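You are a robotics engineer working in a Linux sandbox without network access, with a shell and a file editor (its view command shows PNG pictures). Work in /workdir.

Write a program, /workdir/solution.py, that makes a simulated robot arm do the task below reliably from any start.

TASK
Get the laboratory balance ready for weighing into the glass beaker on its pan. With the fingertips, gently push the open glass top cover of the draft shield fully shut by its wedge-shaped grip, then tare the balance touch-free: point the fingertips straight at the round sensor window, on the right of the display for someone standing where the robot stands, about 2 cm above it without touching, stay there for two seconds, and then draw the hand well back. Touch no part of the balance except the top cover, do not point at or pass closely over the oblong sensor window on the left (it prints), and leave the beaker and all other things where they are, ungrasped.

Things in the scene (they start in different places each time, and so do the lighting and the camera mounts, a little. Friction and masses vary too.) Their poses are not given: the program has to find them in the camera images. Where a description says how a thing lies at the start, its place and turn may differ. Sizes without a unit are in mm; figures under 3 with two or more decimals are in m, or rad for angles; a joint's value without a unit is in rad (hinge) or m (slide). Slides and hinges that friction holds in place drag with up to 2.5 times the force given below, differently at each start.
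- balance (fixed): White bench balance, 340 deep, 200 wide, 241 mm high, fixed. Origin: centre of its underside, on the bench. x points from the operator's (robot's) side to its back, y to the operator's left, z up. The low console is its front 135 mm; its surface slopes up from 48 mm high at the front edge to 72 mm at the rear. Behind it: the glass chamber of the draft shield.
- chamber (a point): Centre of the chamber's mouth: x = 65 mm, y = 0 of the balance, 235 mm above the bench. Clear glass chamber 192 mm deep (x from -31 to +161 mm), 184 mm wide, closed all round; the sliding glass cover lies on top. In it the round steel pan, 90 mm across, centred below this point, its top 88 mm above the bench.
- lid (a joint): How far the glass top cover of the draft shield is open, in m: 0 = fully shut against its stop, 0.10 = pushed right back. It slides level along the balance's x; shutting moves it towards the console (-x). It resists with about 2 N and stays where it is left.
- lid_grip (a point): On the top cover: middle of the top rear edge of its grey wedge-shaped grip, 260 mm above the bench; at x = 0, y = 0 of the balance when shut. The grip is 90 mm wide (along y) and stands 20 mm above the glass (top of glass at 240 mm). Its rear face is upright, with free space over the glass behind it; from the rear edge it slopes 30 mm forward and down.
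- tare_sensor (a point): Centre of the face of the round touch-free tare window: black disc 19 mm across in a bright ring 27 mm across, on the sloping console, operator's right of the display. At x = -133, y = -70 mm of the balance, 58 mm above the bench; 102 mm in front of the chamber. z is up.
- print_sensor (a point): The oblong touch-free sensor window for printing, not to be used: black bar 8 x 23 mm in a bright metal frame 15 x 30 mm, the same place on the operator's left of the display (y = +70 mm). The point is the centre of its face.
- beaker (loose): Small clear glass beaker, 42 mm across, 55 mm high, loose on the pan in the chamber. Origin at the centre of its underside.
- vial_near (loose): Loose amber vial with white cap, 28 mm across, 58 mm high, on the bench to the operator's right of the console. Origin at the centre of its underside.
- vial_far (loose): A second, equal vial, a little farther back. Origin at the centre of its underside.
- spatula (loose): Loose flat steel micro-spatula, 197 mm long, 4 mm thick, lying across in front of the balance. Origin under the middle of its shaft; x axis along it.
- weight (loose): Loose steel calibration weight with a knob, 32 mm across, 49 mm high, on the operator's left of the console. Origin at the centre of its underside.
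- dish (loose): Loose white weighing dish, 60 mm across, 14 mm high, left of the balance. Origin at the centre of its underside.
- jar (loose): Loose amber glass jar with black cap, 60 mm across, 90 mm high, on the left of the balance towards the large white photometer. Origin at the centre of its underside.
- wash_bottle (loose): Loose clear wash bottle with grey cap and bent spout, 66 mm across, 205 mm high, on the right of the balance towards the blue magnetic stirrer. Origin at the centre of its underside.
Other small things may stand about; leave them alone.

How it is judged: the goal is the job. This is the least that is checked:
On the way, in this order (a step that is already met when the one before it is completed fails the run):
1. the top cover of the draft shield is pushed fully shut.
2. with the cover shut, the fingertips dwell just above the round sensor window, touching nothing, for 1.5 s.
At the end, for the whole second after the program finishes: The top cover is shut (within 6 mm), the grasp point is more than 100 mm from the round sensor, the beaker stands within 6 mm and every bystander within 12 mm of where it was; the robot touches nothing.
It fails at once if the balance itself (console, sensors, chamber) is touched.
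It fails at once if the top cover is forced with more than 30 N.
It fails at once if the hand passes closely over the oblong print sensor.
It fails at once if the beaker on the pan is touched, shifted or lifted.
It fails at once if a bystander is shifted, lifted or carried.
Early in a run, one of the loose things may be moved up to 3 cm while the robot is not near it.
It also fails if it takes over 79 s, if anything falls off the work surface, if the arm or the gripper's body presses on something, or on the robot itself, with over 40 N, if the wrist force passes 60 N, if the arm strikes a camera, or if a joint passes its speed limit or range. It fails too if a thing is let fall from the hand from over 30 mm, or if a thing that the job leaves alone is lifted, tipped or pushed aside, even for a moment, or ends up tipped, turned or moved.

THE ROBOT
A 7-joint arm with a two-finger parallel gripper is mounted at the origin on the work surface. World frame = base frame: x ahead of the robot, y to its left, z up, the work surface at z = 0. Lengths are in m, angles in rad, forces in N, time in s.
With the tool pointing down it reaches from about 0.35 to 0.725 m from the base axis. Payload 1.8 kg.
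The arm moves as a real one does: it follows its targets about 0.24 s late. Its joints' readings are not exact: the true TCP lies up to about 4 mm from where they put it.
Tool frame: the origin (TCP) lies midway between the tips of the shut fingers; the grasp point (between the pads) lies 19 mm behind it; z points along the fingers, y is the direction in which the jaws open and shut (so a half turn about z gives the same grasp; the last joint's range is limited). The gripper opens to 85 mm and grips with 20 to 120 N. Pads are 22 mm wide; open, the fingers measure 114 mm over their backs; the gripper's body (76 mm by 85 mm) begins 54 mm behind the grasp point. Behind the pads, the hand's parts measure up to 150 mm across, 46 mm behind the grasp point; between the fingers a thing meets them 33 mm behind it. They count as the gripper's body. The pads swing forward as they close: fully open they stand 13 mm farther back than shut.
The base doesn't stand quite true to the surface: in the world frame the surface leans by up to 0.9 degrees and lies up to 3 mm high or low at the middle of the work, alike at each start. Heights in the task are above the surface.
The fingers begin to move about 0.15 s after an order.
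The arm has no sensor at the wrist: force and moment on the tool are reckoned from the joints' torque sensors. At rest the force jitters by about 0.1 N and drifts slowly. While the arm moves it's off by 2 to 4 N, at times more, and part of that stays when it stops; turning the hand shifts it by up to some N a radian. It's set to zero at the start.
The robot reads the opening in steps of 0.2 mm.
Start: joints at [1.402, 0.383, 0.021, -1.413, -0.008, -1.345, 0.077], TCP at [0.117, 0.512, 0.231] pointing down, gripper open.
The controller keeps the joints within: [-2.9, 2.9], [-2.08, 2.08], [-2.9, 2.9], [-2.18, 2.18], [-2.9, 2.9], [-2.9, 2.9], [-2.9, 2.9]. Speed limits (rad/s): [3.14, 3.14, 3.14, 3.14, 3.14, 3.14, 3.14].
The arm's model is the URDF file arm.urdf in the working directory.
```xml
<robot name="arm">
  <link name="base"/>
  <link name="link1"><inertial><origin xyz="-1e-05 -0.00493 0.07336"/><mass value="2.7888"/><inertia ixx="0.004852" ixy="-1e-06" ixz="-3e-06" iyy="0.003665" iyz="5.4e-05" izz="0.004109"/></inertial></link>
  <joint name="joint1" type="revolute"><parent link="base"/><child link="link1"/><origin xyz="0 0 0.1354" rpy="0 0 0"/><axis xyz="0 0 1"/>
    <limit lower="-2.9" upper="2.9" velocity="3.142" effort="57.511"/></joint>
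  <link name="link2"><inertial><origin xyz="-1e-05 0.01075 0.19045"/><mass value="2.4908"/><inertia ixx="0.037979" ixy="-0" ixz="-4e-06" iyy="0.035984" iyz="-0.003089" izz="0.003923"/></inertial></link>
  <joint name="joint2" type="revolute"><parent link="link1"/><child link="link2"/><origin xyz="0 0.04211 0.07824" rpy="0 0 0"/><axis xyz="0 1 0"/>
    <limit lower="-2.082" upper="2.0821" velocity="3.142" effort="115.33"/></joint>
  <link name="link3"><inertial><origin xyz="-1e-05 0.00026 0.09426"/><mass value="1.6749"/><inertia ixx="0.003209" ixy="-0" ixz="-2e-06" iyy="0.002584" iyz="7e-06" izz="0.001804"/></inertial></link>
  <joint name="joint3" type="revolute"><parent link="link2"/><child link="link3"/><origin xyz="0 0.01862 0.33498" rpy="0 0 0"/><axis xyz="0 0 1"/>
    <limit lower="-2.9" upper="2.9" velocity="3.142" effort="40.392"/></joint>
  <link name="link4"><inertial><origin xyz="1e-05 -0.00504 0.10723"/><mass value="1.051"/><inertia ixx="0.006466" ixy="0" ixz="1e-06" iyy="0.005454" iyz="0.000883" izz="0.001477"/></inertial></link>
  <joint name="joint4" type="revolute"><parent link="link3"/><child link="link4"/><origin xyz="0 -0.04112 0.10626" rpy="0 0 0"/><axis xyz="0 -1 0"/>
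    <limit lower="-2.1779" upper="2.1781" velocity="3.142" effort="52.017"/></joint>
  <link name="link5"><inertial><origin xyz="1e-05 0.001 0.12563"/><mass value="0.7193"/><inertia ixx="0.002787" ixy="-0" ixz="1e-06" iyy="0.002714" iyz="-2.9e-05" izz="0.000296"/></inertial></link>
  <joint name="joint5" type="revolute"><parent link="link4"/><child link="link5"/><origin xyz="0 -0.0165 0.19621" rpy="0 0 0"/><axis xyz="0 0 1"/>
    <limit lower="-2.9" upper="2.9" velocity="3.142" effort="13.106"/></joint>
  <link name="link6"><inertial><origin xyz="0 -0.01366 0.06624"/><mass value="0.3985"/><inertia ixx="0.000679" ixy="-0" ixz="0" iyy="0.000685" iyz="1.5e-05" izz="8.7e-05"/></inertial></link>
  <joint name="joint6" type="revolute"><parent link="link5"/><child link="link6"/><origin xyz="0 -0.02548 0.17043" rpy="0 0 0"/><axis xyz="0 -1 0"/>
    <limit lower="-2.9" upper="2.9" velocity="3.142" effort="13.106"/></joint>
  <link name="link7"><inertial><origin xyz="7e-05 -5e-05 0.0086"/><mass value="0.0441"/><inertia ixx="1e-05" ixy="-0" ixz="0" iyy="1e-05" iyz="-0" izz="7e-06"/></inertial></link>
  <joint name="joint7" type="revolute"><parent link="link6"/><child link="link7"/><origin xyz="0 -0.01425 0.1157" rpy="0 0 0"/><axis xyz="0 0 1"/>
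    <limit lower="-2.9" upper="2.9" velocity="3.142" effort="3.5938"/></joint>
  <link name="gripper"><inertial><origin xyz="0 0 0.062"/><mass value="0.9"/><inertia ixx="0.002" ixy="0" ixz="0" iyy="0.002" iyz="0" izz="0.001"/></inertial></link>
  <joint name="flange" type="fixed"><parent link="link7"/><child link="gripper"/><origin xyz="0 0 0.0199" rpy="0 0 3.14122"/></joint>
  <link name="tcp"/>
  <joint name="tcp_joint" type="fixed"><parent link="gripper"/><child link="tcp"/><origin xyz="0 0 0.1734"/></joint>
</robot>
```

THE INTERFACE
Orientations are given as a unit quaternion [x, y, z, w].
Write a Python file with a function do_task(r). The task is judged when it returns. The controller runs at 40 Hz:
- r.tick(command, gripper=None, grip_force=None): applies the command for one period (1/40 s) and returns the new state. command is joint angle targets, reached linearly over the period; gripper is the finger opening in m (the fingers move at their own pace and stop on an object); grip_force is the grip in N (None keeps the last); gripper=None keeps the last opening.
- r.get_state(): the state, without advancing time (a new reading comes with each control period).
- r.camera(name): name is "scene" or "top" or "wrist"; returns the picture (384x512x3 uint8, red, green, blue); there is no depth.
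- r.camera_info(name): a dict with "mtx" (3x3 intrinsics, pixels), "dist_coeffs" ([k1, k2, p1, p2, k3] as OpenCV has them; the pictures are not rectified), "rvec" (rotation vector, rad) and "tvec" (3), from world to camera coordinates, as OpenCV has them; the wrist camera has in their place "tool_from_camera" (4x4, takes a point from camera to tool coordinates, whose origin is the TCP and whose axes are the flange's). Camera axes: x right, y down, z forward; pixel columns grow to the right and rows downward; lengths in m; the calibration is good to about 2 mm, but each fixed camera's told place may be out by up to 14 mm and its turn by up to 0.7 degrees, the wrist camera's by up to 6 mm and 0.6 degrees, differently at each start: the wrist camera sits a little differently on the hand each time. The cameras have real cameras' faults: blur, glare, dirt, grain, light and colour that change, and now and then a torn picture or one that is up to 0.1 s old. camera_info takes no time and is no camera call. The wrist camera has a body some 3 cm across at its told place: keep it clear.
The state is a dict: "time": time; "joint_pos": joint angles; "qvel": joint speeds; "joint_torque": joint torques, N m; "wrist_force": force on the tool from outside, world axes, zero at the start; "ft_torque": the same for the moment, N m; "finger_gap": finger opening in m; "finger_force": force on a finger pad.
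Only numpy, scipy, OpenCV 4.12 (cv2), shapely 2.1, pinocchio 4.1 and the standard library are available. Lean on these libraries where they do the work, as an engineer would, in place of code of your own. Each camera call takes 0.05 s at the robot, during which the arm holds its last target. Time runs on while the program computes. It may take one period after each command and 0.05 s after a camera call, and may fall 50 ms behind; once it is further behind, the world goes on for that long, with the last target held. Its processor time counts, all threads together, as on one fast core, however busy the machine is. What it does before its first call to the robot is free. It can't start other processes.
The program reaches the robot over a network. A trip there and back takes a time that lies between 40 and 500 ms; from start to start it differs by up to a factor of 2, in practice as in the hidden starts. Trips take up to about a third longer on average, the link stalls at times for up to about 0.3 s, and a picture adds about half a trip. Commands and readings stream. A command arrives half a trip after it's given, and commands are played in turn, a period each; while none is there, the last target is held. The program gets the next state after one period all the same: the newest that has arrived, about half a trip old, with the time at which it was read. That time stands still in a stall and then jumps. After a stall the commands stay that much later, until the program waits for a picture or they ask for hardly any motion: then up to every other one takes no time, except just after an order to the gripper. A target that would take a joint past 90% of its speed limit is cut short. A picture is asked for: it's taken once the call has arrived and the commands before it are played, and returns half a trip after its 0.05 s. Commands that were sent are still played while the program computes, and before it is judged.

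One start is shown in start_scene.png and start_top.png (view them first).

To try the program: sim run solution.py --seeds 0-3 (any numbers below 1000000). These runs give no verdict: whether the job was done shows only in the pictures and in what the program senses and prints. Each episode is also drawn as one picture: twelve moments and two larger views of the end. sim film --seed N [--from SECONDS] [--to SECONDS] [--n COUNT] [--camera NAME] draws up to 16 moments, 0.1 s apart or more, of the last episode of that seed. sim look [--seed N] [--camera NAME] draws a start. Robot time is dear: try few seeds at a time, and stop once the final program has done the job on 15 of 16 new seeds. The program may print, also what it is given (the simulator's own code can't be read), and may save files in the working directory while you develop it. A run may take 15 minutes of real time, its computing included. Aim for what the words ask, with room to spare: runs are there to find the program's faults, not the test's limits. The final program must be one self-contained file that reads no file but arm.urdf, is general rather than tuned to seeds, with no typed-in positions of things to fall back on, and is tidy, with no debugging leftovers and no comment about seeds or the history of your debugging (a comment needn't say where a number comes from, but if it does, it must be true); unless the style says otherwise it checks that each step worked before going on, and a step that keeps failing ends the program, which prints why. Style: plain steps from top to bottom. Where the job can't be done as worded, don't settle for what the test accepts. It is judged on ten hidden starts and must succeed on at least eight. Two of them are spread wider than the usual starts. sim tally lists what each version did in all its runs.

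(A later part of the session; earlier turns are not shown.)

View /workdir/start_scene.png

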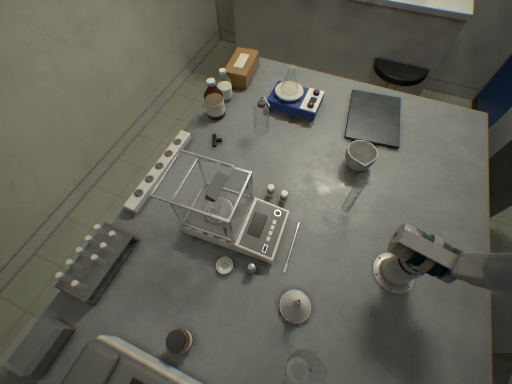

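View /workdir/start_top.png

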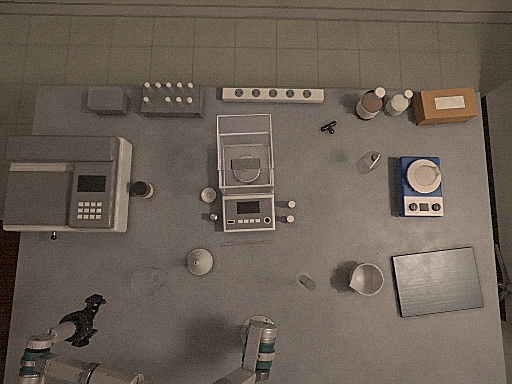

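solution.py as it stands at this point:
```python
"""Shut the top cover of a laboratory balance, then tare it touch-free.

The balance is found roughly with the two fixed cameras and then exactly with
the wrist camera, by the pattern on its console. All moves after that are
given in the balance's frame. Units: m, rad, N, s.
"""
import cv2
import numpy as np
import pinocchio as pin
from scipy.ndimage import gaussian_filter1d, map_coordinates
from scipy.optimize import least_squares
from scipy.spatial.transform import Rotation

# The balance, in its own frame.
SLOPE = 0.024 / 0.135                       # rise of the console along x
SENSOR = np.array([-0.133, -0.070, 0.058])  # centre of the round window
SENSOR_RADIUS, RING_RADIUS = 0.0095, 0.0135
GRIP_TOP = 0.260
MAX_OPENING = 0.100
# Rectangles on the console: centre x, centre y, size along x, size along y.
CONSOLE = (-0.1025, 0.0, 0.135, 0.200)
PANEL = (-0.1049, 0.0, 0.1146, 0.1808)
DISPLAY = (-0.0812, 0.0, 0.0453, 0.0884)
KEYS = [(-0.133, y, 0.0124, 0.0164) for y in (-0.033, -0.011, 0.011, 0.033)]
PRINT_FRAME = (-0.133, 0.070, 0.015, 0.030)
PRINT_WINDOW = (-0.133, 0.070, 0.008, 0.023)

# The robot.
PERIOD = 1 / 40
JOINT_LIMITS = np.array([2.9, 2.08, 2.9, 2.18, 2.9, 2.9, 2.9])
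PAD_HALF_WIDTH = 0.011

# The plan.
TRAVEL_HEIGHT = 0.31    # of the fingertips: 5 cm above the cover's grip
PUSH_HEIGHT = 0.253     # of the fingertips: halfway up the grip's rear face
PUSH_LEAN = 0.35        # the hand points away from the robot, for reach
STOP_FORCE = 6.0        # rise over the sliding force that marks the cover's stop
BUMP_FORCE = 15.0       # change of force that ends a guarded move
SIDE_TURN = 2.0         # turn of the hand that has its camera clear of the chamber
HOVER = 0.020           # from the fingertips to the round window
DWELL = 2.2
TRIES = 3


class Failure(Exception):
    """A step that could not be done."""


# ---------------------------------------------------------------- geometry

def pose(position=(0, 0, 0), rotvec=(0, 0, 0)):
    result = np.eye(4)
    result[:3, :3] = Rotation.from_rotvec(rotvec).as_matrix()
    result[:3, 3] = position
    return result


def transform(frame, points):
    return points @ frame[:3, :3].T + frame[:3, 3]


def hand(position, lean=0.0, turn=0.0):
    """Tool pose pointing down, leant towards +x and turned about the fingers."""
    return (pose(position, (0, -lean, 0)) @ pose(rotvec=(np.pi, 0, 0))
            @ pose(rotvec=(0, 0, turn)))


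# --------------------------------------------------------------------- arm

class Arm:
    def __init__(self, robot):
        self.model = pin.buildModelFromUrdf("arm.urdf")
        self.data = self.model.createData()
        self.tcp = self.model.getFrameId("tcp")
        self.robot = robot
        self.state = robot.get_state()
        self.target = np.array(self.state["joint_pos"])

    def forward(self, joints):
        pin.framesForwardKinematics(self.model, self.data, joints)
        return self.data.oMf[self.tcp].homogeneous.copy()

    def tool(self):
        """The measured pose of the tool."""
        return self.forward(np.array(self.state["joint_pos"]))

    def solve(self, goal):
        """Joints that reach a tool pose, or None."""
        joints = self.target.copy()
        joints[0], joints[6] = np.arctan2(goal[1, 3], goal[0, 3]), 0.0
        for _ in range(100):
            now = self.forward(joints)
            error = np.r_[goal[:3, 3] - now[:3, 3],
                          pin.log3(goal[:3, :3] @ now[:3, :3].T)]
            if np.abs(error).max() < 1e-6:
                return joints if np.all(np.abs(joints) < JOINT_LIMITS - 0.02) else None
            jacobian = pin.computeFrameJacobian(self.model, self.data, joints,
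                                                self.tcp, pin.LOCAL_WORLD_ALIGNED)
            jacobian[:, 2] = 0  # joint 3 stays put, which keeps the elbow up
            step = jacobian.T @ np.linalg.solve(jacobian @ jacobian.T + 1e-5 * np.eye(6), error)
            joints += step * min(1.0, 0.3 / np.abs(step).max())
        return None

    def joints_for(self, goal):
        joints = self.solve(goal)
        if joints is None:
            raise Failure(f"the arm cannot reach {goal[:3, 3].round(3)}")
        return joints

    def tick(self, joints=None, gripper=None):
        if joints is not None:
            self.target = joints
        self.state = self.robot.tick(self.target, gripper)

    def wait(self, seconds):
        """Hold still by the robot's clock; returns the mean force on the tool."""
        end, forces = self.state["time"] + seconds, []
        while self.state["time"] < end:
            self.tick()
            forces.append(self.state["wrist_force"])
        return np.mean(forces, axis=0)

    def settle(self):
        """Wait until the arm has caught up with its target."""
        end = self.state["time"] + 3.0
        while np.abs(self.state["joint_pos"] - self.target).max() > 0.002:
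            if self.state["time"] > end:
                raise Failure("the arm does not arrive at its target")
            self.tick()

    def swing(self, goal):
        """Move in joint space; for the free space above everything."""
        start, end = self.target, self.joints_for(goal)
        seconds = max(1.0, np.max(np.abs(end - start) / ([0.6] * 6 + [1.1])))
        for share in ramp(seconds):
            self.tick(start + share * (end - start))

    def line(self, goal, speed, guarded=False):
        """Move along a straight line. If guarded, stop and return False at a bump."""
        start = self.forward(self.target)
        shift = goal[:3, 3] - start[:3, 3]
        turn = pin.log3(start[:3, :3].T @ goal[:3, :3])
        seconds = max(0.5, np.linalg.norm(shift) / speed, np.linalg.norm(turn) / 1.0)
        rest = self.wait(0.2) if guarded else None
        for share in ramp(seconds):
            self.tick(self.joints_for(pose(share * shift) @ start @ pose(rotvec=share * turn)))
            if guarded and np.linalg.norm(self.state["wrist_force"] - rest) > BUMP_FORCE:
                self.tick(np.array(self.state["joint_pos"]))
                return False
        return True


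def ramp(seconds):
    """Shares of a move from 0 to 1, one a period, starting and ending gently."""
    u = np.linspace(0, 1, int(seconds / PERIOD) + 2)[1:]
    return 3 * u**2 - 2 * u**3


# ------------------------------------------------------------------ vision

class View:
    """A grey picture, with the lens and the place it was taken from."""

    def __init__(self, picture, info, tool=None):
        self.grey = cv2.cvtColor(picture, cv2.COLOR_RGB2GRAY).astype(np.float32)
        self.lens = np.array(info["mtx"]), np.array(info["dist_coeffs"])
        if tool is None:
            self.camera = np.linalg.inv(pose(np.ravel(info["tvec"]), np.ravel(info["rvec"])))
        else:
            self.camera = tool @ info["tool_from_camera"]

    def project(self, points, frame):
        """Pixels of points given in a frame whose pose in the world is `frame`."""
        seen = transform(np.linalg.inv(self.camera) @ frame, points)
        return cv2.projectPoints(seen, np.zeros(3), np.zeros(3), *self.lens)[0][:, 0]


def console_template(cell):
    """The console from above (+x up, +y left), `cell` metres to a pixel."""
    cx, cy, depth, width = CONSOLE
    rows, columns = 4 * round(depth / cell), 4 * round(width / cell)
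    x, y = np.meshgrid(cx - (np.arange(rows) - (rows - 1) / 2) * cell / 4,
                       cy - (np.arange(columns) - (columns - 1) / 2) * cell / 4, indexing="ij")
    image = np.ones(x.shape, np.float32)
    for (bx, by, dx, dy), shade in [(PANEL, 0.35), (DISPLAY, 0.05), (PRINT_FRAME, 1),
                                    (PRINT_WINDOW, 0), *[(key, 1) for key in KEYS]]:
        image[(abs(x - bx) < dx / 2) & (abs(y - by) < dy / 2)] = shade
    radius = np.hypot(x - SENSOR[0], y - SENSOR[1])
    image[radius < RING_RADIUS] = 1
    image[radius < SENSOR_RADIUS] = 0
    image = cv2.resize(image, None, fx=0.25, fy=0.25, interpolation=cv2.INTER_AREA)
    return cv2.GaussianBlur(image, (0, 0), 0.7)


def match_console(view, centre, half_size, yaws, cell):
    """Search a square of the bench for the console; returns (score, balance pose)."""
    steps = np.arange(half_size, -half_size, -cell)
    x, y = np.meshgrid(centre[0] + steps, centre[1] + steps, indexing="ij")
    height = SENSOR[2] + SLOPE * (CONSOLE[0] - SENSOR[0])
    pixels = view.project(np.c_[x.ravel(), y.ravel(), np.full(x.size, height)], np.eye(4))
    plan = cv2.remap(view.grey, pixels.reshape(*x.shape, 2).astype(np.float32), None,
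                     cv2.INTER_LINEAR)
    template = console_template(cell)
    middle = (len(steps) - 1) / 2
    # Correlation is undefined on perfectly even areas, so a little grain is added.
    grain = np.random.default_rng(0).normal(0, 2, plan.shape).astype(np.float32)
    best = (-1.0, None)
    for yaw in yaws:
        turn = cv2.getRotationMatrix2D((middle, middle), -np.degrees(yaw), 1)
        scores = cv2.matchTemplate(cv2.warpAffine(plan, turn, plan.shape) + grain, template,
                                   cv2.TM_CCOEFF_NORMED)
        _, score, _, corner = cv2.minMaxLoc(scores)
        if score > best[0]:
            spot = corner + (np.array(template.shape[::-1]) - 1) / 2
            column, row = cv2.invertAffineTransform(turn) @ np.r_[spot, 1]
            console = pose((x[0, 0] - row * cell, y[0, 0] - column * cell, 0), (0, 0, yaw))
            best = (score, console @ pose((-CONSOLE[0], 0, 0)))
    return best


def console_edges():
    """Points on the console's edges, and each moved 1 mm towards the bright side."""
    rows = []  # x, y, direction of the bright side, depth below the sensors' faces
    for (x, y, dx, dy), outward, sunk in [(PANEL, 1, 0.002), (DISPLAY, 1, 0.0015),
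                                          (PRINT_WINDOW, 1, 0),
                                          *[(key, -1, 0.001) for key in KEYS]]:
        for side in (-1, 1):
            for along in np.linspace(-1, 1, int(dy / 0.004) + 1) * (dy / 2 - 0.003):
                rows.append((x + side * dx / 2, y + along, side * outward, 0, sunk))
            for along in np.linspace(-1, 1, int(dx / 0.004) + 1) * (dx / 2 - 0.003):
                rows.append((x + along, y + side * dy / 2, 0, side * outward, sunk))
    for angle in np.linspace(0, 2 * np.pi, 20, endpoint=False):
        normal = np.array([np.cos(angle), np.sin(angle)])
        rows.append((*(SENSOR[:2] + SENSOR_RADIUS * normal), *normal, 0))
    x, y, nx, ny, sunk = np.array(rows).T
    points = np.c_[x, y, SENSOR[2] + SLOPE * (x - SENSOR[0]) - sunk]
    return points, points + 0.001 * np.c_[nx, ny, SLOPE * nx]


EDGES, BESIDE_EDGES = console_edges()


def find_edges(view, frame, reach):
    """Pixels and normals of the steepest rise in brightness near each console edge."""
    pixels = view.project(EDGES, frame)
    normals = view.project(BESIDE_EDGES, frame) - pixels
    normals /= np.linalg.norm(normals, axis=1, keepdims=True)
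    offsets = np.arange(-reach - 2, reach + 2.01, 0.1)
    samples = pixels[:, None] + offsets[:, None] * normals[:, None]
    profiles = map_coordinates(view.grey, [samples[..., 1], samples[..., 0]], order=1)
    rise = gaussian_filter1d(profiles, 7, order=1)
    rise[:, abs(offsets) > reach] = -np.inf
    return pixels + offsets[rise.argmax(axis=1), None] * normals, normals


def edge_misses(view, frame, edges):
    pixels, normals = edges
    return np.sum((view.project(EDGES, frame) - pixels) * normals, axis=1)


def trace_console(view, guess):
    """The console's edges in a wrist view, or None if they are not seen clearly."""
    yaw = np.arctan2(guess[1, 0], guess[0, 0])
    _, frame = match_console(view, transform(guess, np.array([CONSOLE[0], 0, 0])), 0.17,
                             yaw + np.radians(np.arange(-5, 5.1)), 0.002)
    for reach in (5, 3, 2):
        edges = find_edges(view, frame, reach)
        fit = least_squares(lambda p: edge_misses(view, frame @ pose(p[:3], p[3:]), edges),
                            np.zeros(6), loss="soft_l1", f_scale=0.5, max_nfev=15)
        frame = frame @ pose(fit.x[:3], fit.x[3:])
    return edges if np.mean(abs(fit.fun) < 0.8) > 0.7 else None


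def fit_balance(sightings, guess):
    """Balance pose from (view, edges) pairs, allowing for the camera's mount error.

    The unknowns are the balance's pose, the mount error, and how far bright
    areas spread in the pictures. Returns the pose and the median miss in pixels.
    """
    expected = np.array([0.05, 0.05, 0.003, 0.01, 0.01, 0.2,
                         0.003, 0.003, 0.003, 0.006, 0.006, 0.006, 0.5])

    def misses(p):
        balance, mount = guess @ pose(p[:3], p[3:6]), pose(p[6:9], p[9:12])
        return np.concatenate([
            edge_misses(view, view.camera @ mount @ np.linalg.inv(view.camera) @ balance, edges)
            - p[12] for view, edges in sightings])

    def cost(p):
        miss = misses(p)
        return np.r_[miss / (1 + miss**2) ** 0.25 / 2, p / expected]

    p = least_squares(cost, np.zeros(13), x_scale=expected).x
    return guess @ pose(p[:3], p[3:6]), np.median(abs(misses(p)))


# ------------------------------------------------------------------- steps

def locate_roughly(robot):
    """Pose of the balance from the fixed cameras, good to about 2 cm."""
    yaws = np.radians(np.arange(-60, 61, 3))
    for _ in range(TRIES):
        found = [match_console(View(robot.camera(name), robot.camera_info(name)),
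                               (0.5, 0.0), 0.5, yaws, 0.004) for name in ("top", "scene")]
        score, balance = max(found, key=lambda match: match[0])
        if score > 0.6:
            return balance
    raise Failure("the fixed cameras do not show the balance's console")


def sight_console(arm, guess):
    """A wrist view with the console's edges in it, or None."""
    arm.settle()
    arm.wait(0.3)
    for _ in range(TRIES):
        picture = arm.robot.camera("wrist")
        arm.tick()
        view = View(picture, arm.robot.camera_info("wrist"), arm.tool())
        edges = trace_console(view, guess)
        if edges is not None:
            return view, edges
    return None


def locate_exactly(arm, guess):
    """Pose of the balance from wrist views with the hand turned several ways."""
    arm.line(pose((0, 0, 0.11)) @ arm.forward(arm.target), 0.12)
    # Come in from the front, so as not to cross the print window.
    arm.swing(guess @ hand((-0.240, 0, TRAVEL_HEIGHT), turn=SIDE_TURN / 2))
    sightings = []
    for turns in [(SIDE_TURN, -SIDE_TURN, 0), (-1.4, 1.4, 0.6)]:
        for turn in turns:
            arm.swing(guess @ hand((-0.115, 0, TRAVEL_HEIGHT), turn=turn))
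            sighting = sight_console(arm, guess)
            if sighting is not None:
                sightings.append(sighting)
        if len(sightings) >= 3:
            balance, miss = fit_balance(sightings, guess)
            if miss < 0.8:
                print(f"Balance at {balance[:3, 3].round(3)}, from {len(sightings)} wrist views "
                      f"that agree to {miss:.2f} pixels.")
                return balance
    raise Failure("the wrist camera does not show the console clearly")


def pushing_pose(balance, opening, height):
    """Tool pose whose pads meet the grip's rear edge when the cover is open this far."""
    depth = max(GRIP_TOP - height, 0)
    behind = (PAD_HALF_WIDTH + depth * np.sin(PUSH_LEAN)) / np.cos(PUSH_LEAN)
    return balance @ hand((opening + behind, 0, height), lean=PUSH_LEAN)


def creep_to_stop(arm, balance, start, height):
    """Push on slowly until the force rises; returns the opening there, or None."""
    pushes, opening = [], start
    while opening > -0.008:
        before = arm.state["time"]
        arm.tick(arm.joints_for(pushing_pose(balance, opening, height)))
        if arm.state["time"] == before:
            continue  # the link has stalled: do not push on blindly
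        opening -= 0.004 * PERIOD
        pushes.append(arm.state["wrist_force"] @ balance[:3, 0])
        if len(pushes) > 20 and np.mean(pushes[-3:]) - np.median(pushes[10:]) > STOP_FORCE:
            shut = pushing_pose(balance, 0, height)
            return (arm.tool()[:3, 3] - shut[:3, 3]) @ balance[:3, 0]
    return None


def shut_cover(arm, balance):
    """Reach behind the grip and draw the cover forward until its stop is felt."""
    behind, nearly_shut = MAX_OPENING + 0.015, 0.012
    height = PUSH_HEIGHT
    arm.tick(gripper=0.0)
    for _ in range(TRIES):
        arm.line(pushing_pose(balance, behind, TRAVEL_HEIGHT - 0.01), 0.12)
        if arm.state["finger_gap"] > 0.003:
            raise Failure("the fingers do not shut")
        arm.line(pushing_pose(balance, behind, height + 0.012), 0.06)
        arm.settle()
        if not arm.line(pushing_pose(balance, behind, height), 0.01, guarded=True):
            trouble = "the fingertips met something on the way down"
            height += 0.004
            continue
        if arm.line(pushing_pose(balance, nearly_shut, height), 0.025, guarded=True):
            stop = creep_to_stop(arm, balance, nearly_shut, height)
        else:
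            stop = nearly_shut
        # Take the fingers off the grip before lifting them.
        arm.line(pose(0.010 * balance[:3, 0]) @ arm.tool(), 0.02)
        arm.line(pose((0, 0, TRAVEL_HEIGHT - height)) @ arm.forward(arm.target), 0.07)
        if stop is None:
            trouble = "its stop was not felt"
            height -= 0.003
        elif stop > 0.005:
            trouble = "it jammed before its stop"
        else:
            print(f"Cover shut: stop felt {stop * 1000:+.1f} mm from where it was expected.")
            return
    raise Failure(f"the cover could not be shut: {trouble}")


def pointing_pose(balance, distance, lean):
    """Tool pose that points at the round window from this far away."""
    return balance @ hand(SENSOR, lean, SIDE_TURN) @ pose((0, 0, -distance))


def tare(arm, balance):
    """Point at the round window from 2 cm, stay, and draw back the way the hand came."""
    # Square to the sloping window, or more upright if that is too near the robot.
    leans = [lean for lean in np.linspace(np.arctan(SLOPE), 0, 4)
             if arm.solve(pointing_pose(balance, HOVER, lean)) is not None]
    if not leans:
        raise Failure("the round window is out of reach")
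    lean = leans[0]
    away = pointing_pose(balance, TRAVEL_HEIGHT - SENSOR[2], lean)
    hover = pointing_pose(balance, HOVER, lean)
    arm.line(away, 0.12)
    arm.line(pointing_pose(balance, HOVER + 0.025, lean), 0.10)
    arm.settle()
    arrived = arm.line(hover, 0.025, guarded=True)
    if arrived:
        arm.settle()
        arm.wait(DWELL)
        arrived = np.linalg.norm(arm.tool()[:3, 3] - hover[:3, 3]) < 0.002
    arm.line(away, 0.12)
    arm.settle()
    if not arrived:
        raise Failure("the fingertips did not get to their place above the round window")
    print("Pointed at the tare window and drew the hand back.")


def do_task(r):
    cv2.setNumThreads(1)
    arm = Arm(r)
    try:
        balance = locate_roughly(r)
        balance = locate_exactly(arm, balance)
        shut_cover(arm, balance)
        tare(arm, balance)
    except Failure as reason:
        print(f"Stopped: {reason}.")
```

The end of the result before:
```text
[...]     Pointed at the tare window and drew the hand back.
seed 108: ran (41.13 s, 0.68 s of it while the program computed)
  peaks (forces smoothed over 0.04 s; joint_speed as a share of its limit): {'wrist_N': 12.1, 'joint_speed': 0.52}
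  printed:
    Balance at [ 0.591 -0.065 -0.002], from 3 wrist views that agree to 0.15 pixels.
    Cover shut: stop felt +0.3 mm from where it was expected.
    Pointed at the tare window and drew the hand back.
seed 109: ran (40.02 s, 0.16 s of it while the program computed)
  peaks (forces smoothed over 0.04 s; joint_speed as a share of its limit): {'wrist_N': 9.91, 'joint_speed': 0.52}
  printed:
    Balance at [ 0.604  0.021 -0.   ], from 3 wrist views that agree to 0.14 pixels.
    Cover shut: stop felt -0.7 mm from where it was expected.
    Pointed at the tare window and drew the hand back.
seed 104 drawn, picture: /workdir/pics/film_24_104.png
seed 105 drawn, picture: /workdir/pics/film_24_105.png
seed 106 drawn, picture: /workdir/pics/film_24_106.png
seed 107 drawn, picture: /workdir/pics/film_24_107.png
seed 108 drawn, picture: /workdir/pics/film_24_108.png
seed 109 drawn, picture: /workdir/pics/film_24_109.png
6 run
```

```bash
cd /workdir; sed 's/(.5,.69)/(.70,.71,.72,.73)/' dev/mock.py > dev/mock2.py; python dev/mock2.py
```

```text
0.7 0 0 the arm cannot reach [ 0.817 -0.     0.3  ]
0.7 0.5 -0.5 the arm cannot reach [0.736 0.336 0.3  ]
0.7 -0.5 0.5 the arm cannot reach [ 0.736 -0.336  0.3  ]
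0.7 0.3 0.4 the arm cannot reach [0.761 0.284 0.3  ]
0.7 -0.3 -0.4 the arm cannot reach [ 0.761 -0.284  0.3  ]
0.71 0 0 the arm cannot reach [ 0.806 -0.     0.301]
0.71 0.5 -0.5 the arm cannot reach [0.719 0.34  0.301]
0.71 -0.5 0.5 the arm cannot reach [ 0.719 -0.34   0.301]
0.71 0.3 0.4 the arm cannot reach [0.752 0.272 0.301]
0.71 -0.3 -0.4 the arm cannot reach [ 0.752 -0.272  0.301]
0.72 0 0 the arm cannot reach [ 0.796 -0.     0.302]
0.72 0.5 -0.5 the arm cannot reach [0.704 0.345 0.302]
0.72 -0.5 0.5 the arm cannot reach [ 0.704 -0.345  0.302]
0.72 0.3 0.4 the arm cannot reach [0.746 0.261 0.302]
0.72 -0.3 -0.4 the arm cannot reach [ 0.746 -0.261  0.302]
0.73 0 0 the arm cannot reach [ 0.786 -0.     0.303]
0.73 0.5 -0.5 the arm cannot reach [0.688 0.35  0.303]
0.73 -0.5 0.5 the arm cannot reach [ 0.688 -0.35   0.303]
0.73 0.3 0.4 the arm cannot reach [0.737 0.249 0.303]
0.73 -0.3 -0.4 the arm cannot reach [ 0.737 -0.249  0.303]
```

```bash
cd /workdir; python - <<'E'
s=open('solution.py').read()
def rep(a,b):
    global s
    assert s.count(a)==1,a
    s=s.replace(a,b)
rep("PUSH_LEAN = 0.35        # the hand points away from the robot, for reach","PUSH_LEANS = (0.35, 0.45, 0.55)  # the hand points away from the robot, for reach")
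rep("def pushing_pose(balance, opening, height):","def pushing_pose(balance, opening, height, lean):")
rep("np.sin(PUSH_LEAN)) / np.cos(PUSH_LEAN)","np.sin(lean)) / np.cos(lean)")
rep("lean=PUSH_LEAN)","lean)")
rep("def creep_to_stop(arm, balance, start, height):","def creep_to_stop(arm, balance, start, height, lean):")
rep("creep_to_stop(arm, balance, nearly_shut, height)","creep_to_stop(arm, balance, nearly_shut, height, lean)")
import re
s=re.sub(r"pushing_pose\(balance, ((?:opening|0|behind|nearly_shut), (?:height|height \+ 0.012|TRAVEL_HEIGHT - 0.01))\)",r"pushing_pose(balance, \1, lean)",s)
rep('''    height = PUSH_HEIGHT
''','''    height = PUSH_HEIGHT
    # The least lean that leaves some reach to spare.
    for lean in PUSH_LEANS:
        if arm.solve(pushing_pose(balance, behind + 0.02, TRAVEL_HEIGHT, lean)) is not None:
            break
''')
open('solution.py','w').write(s)
E
sed 's/(.5,.69)/(.5,.66,.70,.74)/; s/\.0143/.0150/g' dev/mock.py > dev/mock2.py; python dev/mock2.py
rm dev/d2/*; (cat solution.py; echo TOUCH=False; echo 'PUSH_LEANS=(.55,)'; cat dev/wrap.py) > dev/r2.py; sim run dev/r2.py --seeds 107; python dev/plot.py dev/d2; sed -n '/^def pushing_pose/,$p' solution.py
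```

View /workdir/dev/m.png

```text
0.5 0 0 ok 32.0 1.64 0.16 ms/tick
0.5 0.5 -0.5 ok 31.5 1.64 0.24 ms/tick
0.5 -0.5 0.5 ok 33.5 1.64 0.17 ms/tick
0.5 0.3 0.4 ok 32.1 1.64 0.17 ms/tick
0.5 -0.3 -0.4 ok 31.9 1.64 0.14 ms/tick
0.66 0 0 ok 32.0 1.64 0.11 ms/tick
0.66 0.5 -0.5 ok 31.4 1.65 0.14 ms/tick
0.66 -0.5 0.5 ok 33.3 1.64 0.11 ms/tick
0.66 0.3 0.4 ok 31.9 1.64 0.11 ms/tick
0.66 -0.3 -0.4 ok 32.2 1.64 0.13 ms/tick
0.7 0 0 ok 32.4 1.64 0.11 ms/tick
0.7 0.5 -0.5 ok 31.7 1.64 0.14 ms/tick
0.7 -0.5 0.5 ok 33.6 1.64 0.11 ms/tick
0.7 0.3 0.4 ok 32.2 1.64 0.11 ms/tick
0.7 -0.3 -0.4 ok 32.5 1.64 0.13 ms/tick
0.74 0 0 ok 32.8 1.64 0.11 ms/tick
0.74 0.5 -0.5 ok 32.1 1.64 0.15 ms/tick
0.74 -0.5 0.5 ok 34.0 1.64 0.12 ms/tick
0.74 0.3 0.4 ok 32.6 1.64 0.12 ms/tick
0.74 -0.3 -0.4 ok 33.0 1.64 0.14 ms/tick
seed 107: ran (43.94 s, 0.56 s of it while the program computed)
  peaks (forces smoothed over 0.04 s; joint_speed as a share of its limit): {'wrist_N': 11.86, 'joint_speed': 0.52}
  printed:
    Balance at [ 0.656 -0.067 -0.002], from 3 wrist views that agree to 0.17 pixels.
    Cover shut: stop felt +0.7 mm from where it was expected.
    Pointed at the tare window and drew the hand back.
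seed 107 drawn, picture: /workdir/pics/film_25_107.png
1 run
def pushing_pose(balance, opening, height, lean):
    """Tool pose whose pads meet the grip's rear edge when the cover is open this far."""
    depth = max(GRIP_TOP - height, 0)
    behind = (PAD_HALF_WIDTH + depth * np.sin(lean)) / np.cos(lean)
    return balance @ hand((opening + behind, 0, height), lean)


def creep_to_stop(arm, balance, start, height, lean):
    """Push on slowly until the force rises; returns the opening there, or None."""
    pushes, opening = [], start
    while opening > -0.008:
        before = arm.state["time"]
        arm.tick(arm.joints_for(pushing_pose(balance, opening, height, lean)))
        if arm.state["time"] == before:
            continue  # the link has stalled: do not push on blindly
        opening -= 0.004 * PERIOD
        pushes.append(arm.state["wrist_force"] @ balance[:3, 0])
        if len(pushes) > 20 and np.mean(pushes[-3:]) - np.median(pushes[10:]) > STOP_FORCE:
            shut = pushing_pose(balance, 0, height, lean)
            return (arm.tool()[:3, 3] - shut[:3, 3]) @ balance[:3, 0]
    return None


def shut_cover(arm, balance):
    """Reach behind the grip and draw the cover forward until its stop is felt."""
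    behind, nearly_shut = MAX_OPENING + 0.015, 0.012
    height = PUSH_HEIGHT
    # The least lean that leaves some reach to spare.
    for lean in PUSH_LEANS:
        if arm.solve(pushing_pose(balance, behind + 0.02, TRAVEL_HEIGHT, lean)) is not None:
            break
    arm.tick(gripper=0.0)
    for _ in range(TRIES):
        arm.line(pushing_pose(balance, behind, TRAVEL_HEIGHT - 0.01, lean), 0.12)
        if arm.state["finger_gap"] > 0.003:
            raise Failure("the fingers do not shut")
        arm.line(pushing_pose(balance, behind, height + 0.012, lean), 0.06)
        arm.settle()
        if not arm.line(pushing_pose(balance, behind, height, lean), 0.01, guarded=True):
            trouble = "the fingertips met something on the way down"
            height += 0.004
            continue
        if arm.line(pushing_pose(balance, nearly_shut, height, lean), 0.025, guarded=True):
            stop = creep_to_stop(arm, balance, nearly_shut, height, lean)
        else:
            stop = nearly_shut
        # Take the fingers off the grip before lifting them.
        arm.line(pose(0.010 * balance[:3, 0]) @ arm.tool(), 0.02)
        arm.line(pose((0, 0, TRAVEL_HEIGHT - height)) @ arm.forward(arm.target), 0.07)
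        if stop is None:
            trouble = "its stop was not felt"
            height -= 0.003
        elif stop > 0.005:
            trouble = "it jammed before its stop"
        else:
            print(f"Cover shut: stop felt {stop * 1000:+.1f} mm from where it was expected.")
            return
    raise Failure(f"the cover could not be shut: {trouble}")


def pointing_pose(balance, distance, lean):
    """Tool pose that points at the round window from this far away."""
    return balance @ hand(SENSOR, lean, SIDE_TURN) @ pose((0, 0, -distance))


def tare(arm, balance):
    """Point at the round window from 2 cm, stay, and draw back the way the hand came."""
    # Square to the sloping window, or more upright if that is too near the robot.
    leans = [lean for lean in np.linspace(np.arctan(SLOPE), 0, 4)
             if arm.solve(pointing_pose(balance, HOVER, lean)) is not None]
    if not leans:
        raise Failure("the round window is out of reach")
    lean = leans[0]
    away = pointing_pose(balance, TRAVEL_HEIGHT - SENSOR[2], lean)
    hover = pointing_pose(balance, HOVER, lean)
    arm.line(away, 0.12)
    arm.line(pointing_pose(balance, HOVER + 0.025, lean), 0.10)
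    arm.settle()
    arrived = arm.line(hover, 0.025, guarded=True)
    if arrived:
        arm.settle()
        arm.wait(DWELL)
        arrived = np.linalg.norm(arm.tool()[:3, 3] - hover[:3, 3]) < 0.002
    arm.line(away, 0.12)
    arm.settle()
    if not arrived:
        raise Failure("the fingertips did not get to their place above the round window")
    print("Pointed at the tare window and drew the hand back.")


def do_task(r):
    cv2.setNumThreads(1)
    arm = Arm(r)
    try:
        balance = locate_roughly(r)
        balance = locate_exactly(arm, balance)
        shut_cover(arm, balance)
        tare(arm, balance)
    except Failure as reason:
        print(f"Stopped: {reason}.")
```

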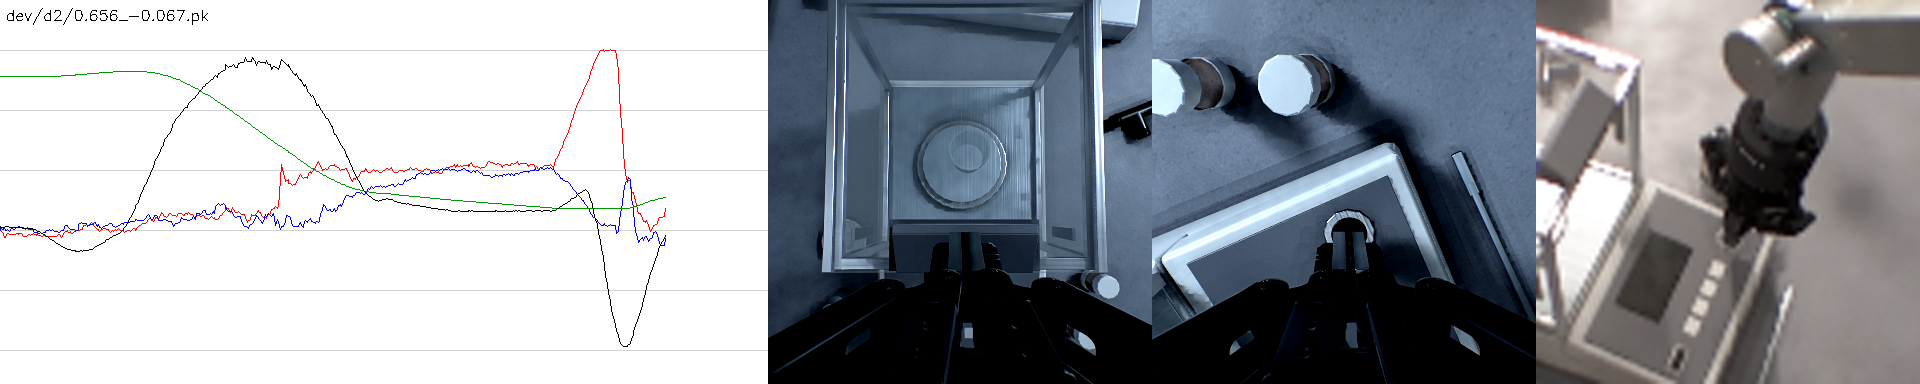

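```bash
cd /workdir; sim run solution.py --seeds 200-203 | tee dev/f.txt | grep -v drawn; if ! grep -q Stopped dev/f.txt; then sim run solution.py --seeds 204-207 | tee -a dev/f.txt | grep -v drawn; fi
```

```text
seed 200: ran (39.94 s, 0.38 s of it while the program computed)
  peaks (forces smoothed over 0.04 s; joint_speed as a share of its limit): {'wrist_N': 11.69, 'joint_speed': 0.52}
  printed:
    Balance at [ 0.605  0.111 -0.002], from 3 wrist views that agree to 0.16 pixels.
    Cover shut: stop felt +0.3 mm from where it was expected.
    Pointed at the tare window and drew the hand back.
seed 201: ran (40.42 s, 0.51 s of it while the program computed)
  peaks (forces smoothed over 0.04 s; joint_speed as a share of its limit): {'wrist_N': 11.32, 'joint_speed': 0.52}
  printed:
    Balance at [ 0.621  0.123 -0.002], from 3 wrist views that agree to 0.15 pixels.
    Cover shut: stop felt +0.2 mm from where it was expected.
    Pointed at the tare window and drew the hand back.
seed 202: ran (41.22 s, 0.52 s of it while the program computed)
  peaks (forces smoothed over 0.04 s; joint_speed as a share of its limit): {'wrist_N': 11.57, 'joint_speed': 0.52}
  printed:
    Balance at [ 0.62  -0.08  -0.002], from 3 wrist views that agree to 0.19 pixels.
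    Cover shut: stop felt -0.3 mm from where it was expected.
    Pointed at the tare window and drew the hand back.
seed 203: ran (40.06 s, 0.43 s of it while the program computed)
  peaks (forces smoothed over 0.04 s; joint_speed as a share of its limit): {'wrist_N': 12.62, 'joint_speed': 0.52}
  printed:
    Balance at [ 0.615  0.072 -0.003], from 3 wrist views that agree to 0.16 pixels.
    Cover shut: stop felt +0.4 mm from where it was expected.
    Pointed at the tare window and drew the hand back.
4 run
seed 204: ran (40.86 s, 0.62 s of it while the program computed)
  peaks (forces smoothed over 0.04 s; joint_speed as a share of its limit): {'wrist_N': 13.15, 'joint_speed': 0.52}
  printed:
    Balance at [ 0.618  0.017 -0.002], from 3 wrist views that agree to 0.16 pixels.
    Cover shut: stop felt -0.1 mm from where it was expected.
    Pointed at the tare window and drew the hand back.
seed 205: ran (41.19 s, 0.71 s of it while the program computed)
  peaks (forces smoothed over 0.04 s; joint_speed as a share of its limit): {'wrist_N': 12.46, 'joint_speed': 0.52}
  printed:
    Balance at [ 0.564 -0.062  0.001], from 3 wrist views that agree to 0.17 pixels.
    Cover shut: stop felt -1.5 mm from where it was expected.
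    Pointed at the tare window and drew the hand back.
seed 206: ran (41.03 s, 0.43 s of it while the program computed)
  peaks (forces smoothed over 0.04 s; joint_speed as a share of its limit): {'wrist_N': 12.59, 'joint_speed': 0.52}
  printed:
    Balance at [ 0.61   0.038 -0.001], from 3 wrist views that agree to 0.16 pixels.
    Cover shut: stop felt +0.0 mm from where it was expected.
    Pointed at the tare window and drew the hand back.
seed 207: ran (41.12 s, 0.56 s of it while the program computed)
  peaks (forces smoothed over 0.04 s; joint_speed as a share of its limit): {'wrist_N': 10.6, 'joint_speed': 0.52}
  printed:
    Balance at [ 0.65  -0.066 -0.001], from 3 wrist views that agree to 0.16 pixels.
    Cover shut: stop felt -0.2 mm from where it was expected.
    Pointed at the tare window and drew the hand back.
4 run
```

```bash
cd /workdir; sim run solution.py --seeds 208-211 | tee -a dev/f.txt | grep -v drawn; if ! grep -q Stopped dev/f.txt; then sim run solution.py --seeds 212-215 | tee -a dev/f.txt | grep -v drawn; fi
python - <<'E'
import re,subprocess,cv2,numpy as np
t=open('dev/f.txt').read();A=[];T=[]
for s,d in re.findall(r'seed (\d+): ran \(([\d.]+)',t):
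    o=subprocess.run(f'sim film --seed {s} --from {float(d)-5.6} --to {float(d)-3.6} --n 2 --camera wrist'.split(),capture_output=True,text=True).stdout
    im=cv2.imread(o.split()[-1]);h=im.shape[0];im=im[:,:int(h*8/3)];A.append(cv2.resize(im,(480,180),interpolation=cv2.INTER_AREA))
    f=cv2.imread(re.search(rf'seed {s} drawn, picture: (\S+)',t)[1]);T.append(np.hstack([cv2.resize(f[20:170,60:240],(240,200)),cv2.resize(f[760:985,750:1020],(240,200))]))
cv2.imwrite('dev/m.png',np.vstack([np.hstack(A[i:i+4]) for i in range(0,16,4)]+[np.hstack(T[i:i+4]) for i in range(0,16,4)]))
E
sim tally
```

View /workdir/dev/m.png

```text
seed 208: ran (40.67 s, 0.51 s of it while the program computed)
  peaks (forces smoothed over 0.04 s; joint_speed as a share of its limit): {'wrist_N': 10.36, 'joint_speed': 0.52}
  printed:
    Balance at [0.646 0.132 0.001], from 3 wrist views that agree to 0.17 pixels.
    Cover shut: stop felt -1.2 mm from where it was expected.
    Pointed at the tare window and drew the hand back.
seed 209: ran (40.62 s, 0.5 s of it while the program computed)
  peaks (forces smoothed over 0.04 s; joint_speed as a share of its limit): {'wrist_N': 12.12, 'joint_speed': 0.52}
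  printed:
    Balance at [0.642 0.012 0.001], from 3 wrist views that agree to 0.12 pixels.
    Cover shut: stop felt -1.7 mm from where it was expected.
    Pointed at the tare window and drew the hand back.
seed 210: ran (40.69 s, 0.62 s of it while the program computed)
  peaks (forces smoothed over 0.04 s; joint_speed as a share of its limit): {'wrist_N': 11.44, 'joint_speed': 0.52}
  printed:
    Balance at [ 0.613  0.022 -0.001], from 3 wrist views that agree to 0.16 pixels.
    Cover shut: stop felt +0.6 mm from where it was expected.
    Pointed at the tare window and drew the hand back.
seed 211: ran (41.69 s, 0.46 s of it while the program computed)
  peaks (forces smoothed over 0.04 s; joint_speed as a share of its limit): {'wrist_N': 13.23, 'joint_speed': 0.52}
  printed:
    Balance at [ 0.572  0.068 -0.001], from 3 wrist views that agree to 0.17 pixels.
    Cover shut: stop felt -0.9 mm from where it was expected.
    Pointed at the tare window and drew the hand back.
4 run
seed 212: ran (41.51 s, 0.33 s of it while the program computed)
  peaks (forces smoothed over 0.04 s; joint_speed as a share of its limit): {'wrist_N': 12.32, 'joint_speed': 0.52}
  printed:
    Balance at [ 0.65   0.017 -0.   ], from 3 wrist views that agree to 0.13 pixels.
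    Cover shut: stop felt -1.0 mm from where it was expected.
    Pointed at the tare window and drew the hand back.
seed 213: ran (40.0 s, 0.38 s of it while the program computed)
  peaks (forces smoothed over 0.04 s; joint_speed as a share of its limit): {'wrist_N': 10.04, 'joint_speed': 0.52}
  printed:
    Balance at [ 0.644 -0.019 -0.   ], from 3 wrist views that agree to 0.21 pixels.
    Cover shut: stop felt -0.4 mm from where it was expected.
    Pointed at the tare window and drew the hand back.
seed 214: ran (40.95 s, 0.35 s of it while the program computed)
  peaks (forces smoothed over 0.04 s; joint_speed as a share of its limit): {'wrist_N': 10.37, 'joint_speed': 0.52}
  printed:
    Balance at [ 0.586  0.076 -0.001], from 3 wrist views that agree to 0.22 pixels.
    Cover shut: stop felt -0.2 mm from where it was expected.
    Pointed at the tare window and drew the hand back.
seed 215: ran (40.67 s, 0.51 s of it while the program computed)
  peaks (forces smoothed over 0.04 s; joint_speed as a share of its limit): {'wrist_N': 10.76, 'joint_speed': 0.52}
  printed:
    Balance at [ 0.639  0.001 -0.002], from 3 wrist views that agree to 0.14 pixels.
    Cover shut: stop felt -0.1 mm from where it was expected.
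    Pointed at the tare window and drew the hand back.
4 run
version 1, dev/grab.py: 4 runs, on seeds 0-3; peak wrist force 0 N, highest fall 0 mm, largest shift of a thing to be left alone 0 mm
version 2, dev/r1.py: 2 runs, on seeds 0-1; peak wrist force 1 N, highest fall 0 mm, largest shift of a thing to be left alone 0 mm
version 3, dev/r2.py: 2 runs, on seeds 0-1; peak wrist force 1 N, highest fall 0 mm, largest shift of a thing to be left alone 0 mm
version 4, dev/r2.py: 2 runs, on seeds 0-1; peak wrist force 11 N, highest fall 0 mm, largest shift of a thing to be left alone 0 mm
version 5, dev/r2.py: 4 runs, on seeds 2-5; peak wrist force 12 N, highest fall 0 mm, largest shift of a thing to be left alone 0 mm
version 6, solution.py: 10 runs, on seeds 100-109; peak wrist force 13 N, highest fall 0 mm, largest shift of a thing to be left alone 0 mm
version 7, dev/r2.py: 1 runs, on seeds 107; peak wrist force 12 N, highest fall 0 mm, largest shift of a thing to be left alone 0 mm
version 8, solution.py as it stands: 16 runs, on seeds 200-215; peak wrist force 13 N, highest fall 0 mm, largest shift of a thing to be left alone 0 mm
```

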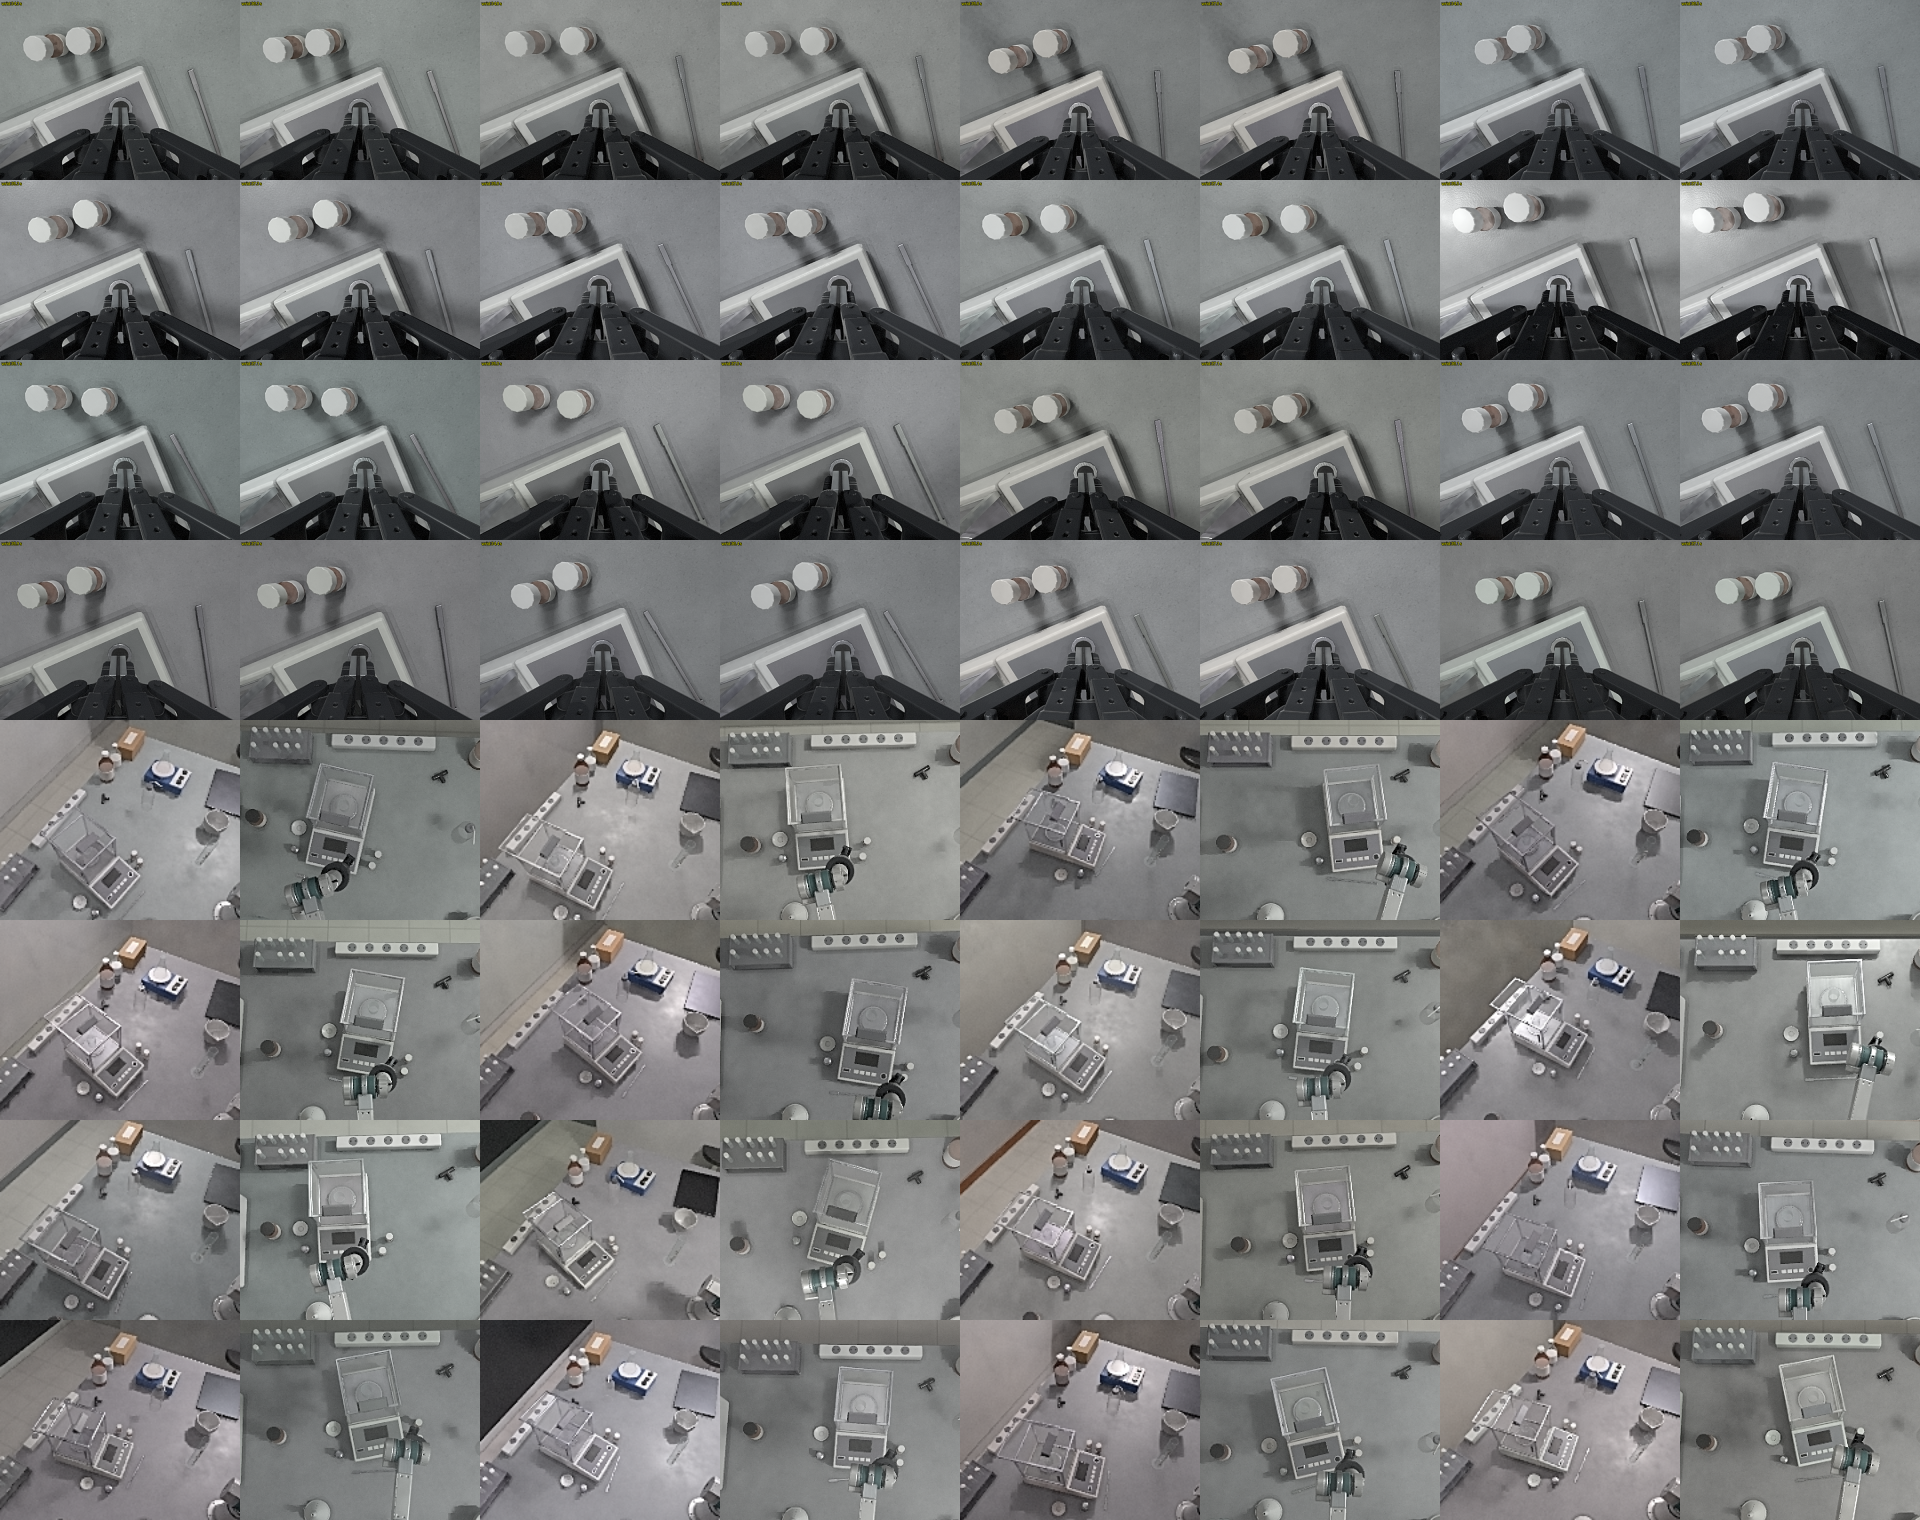

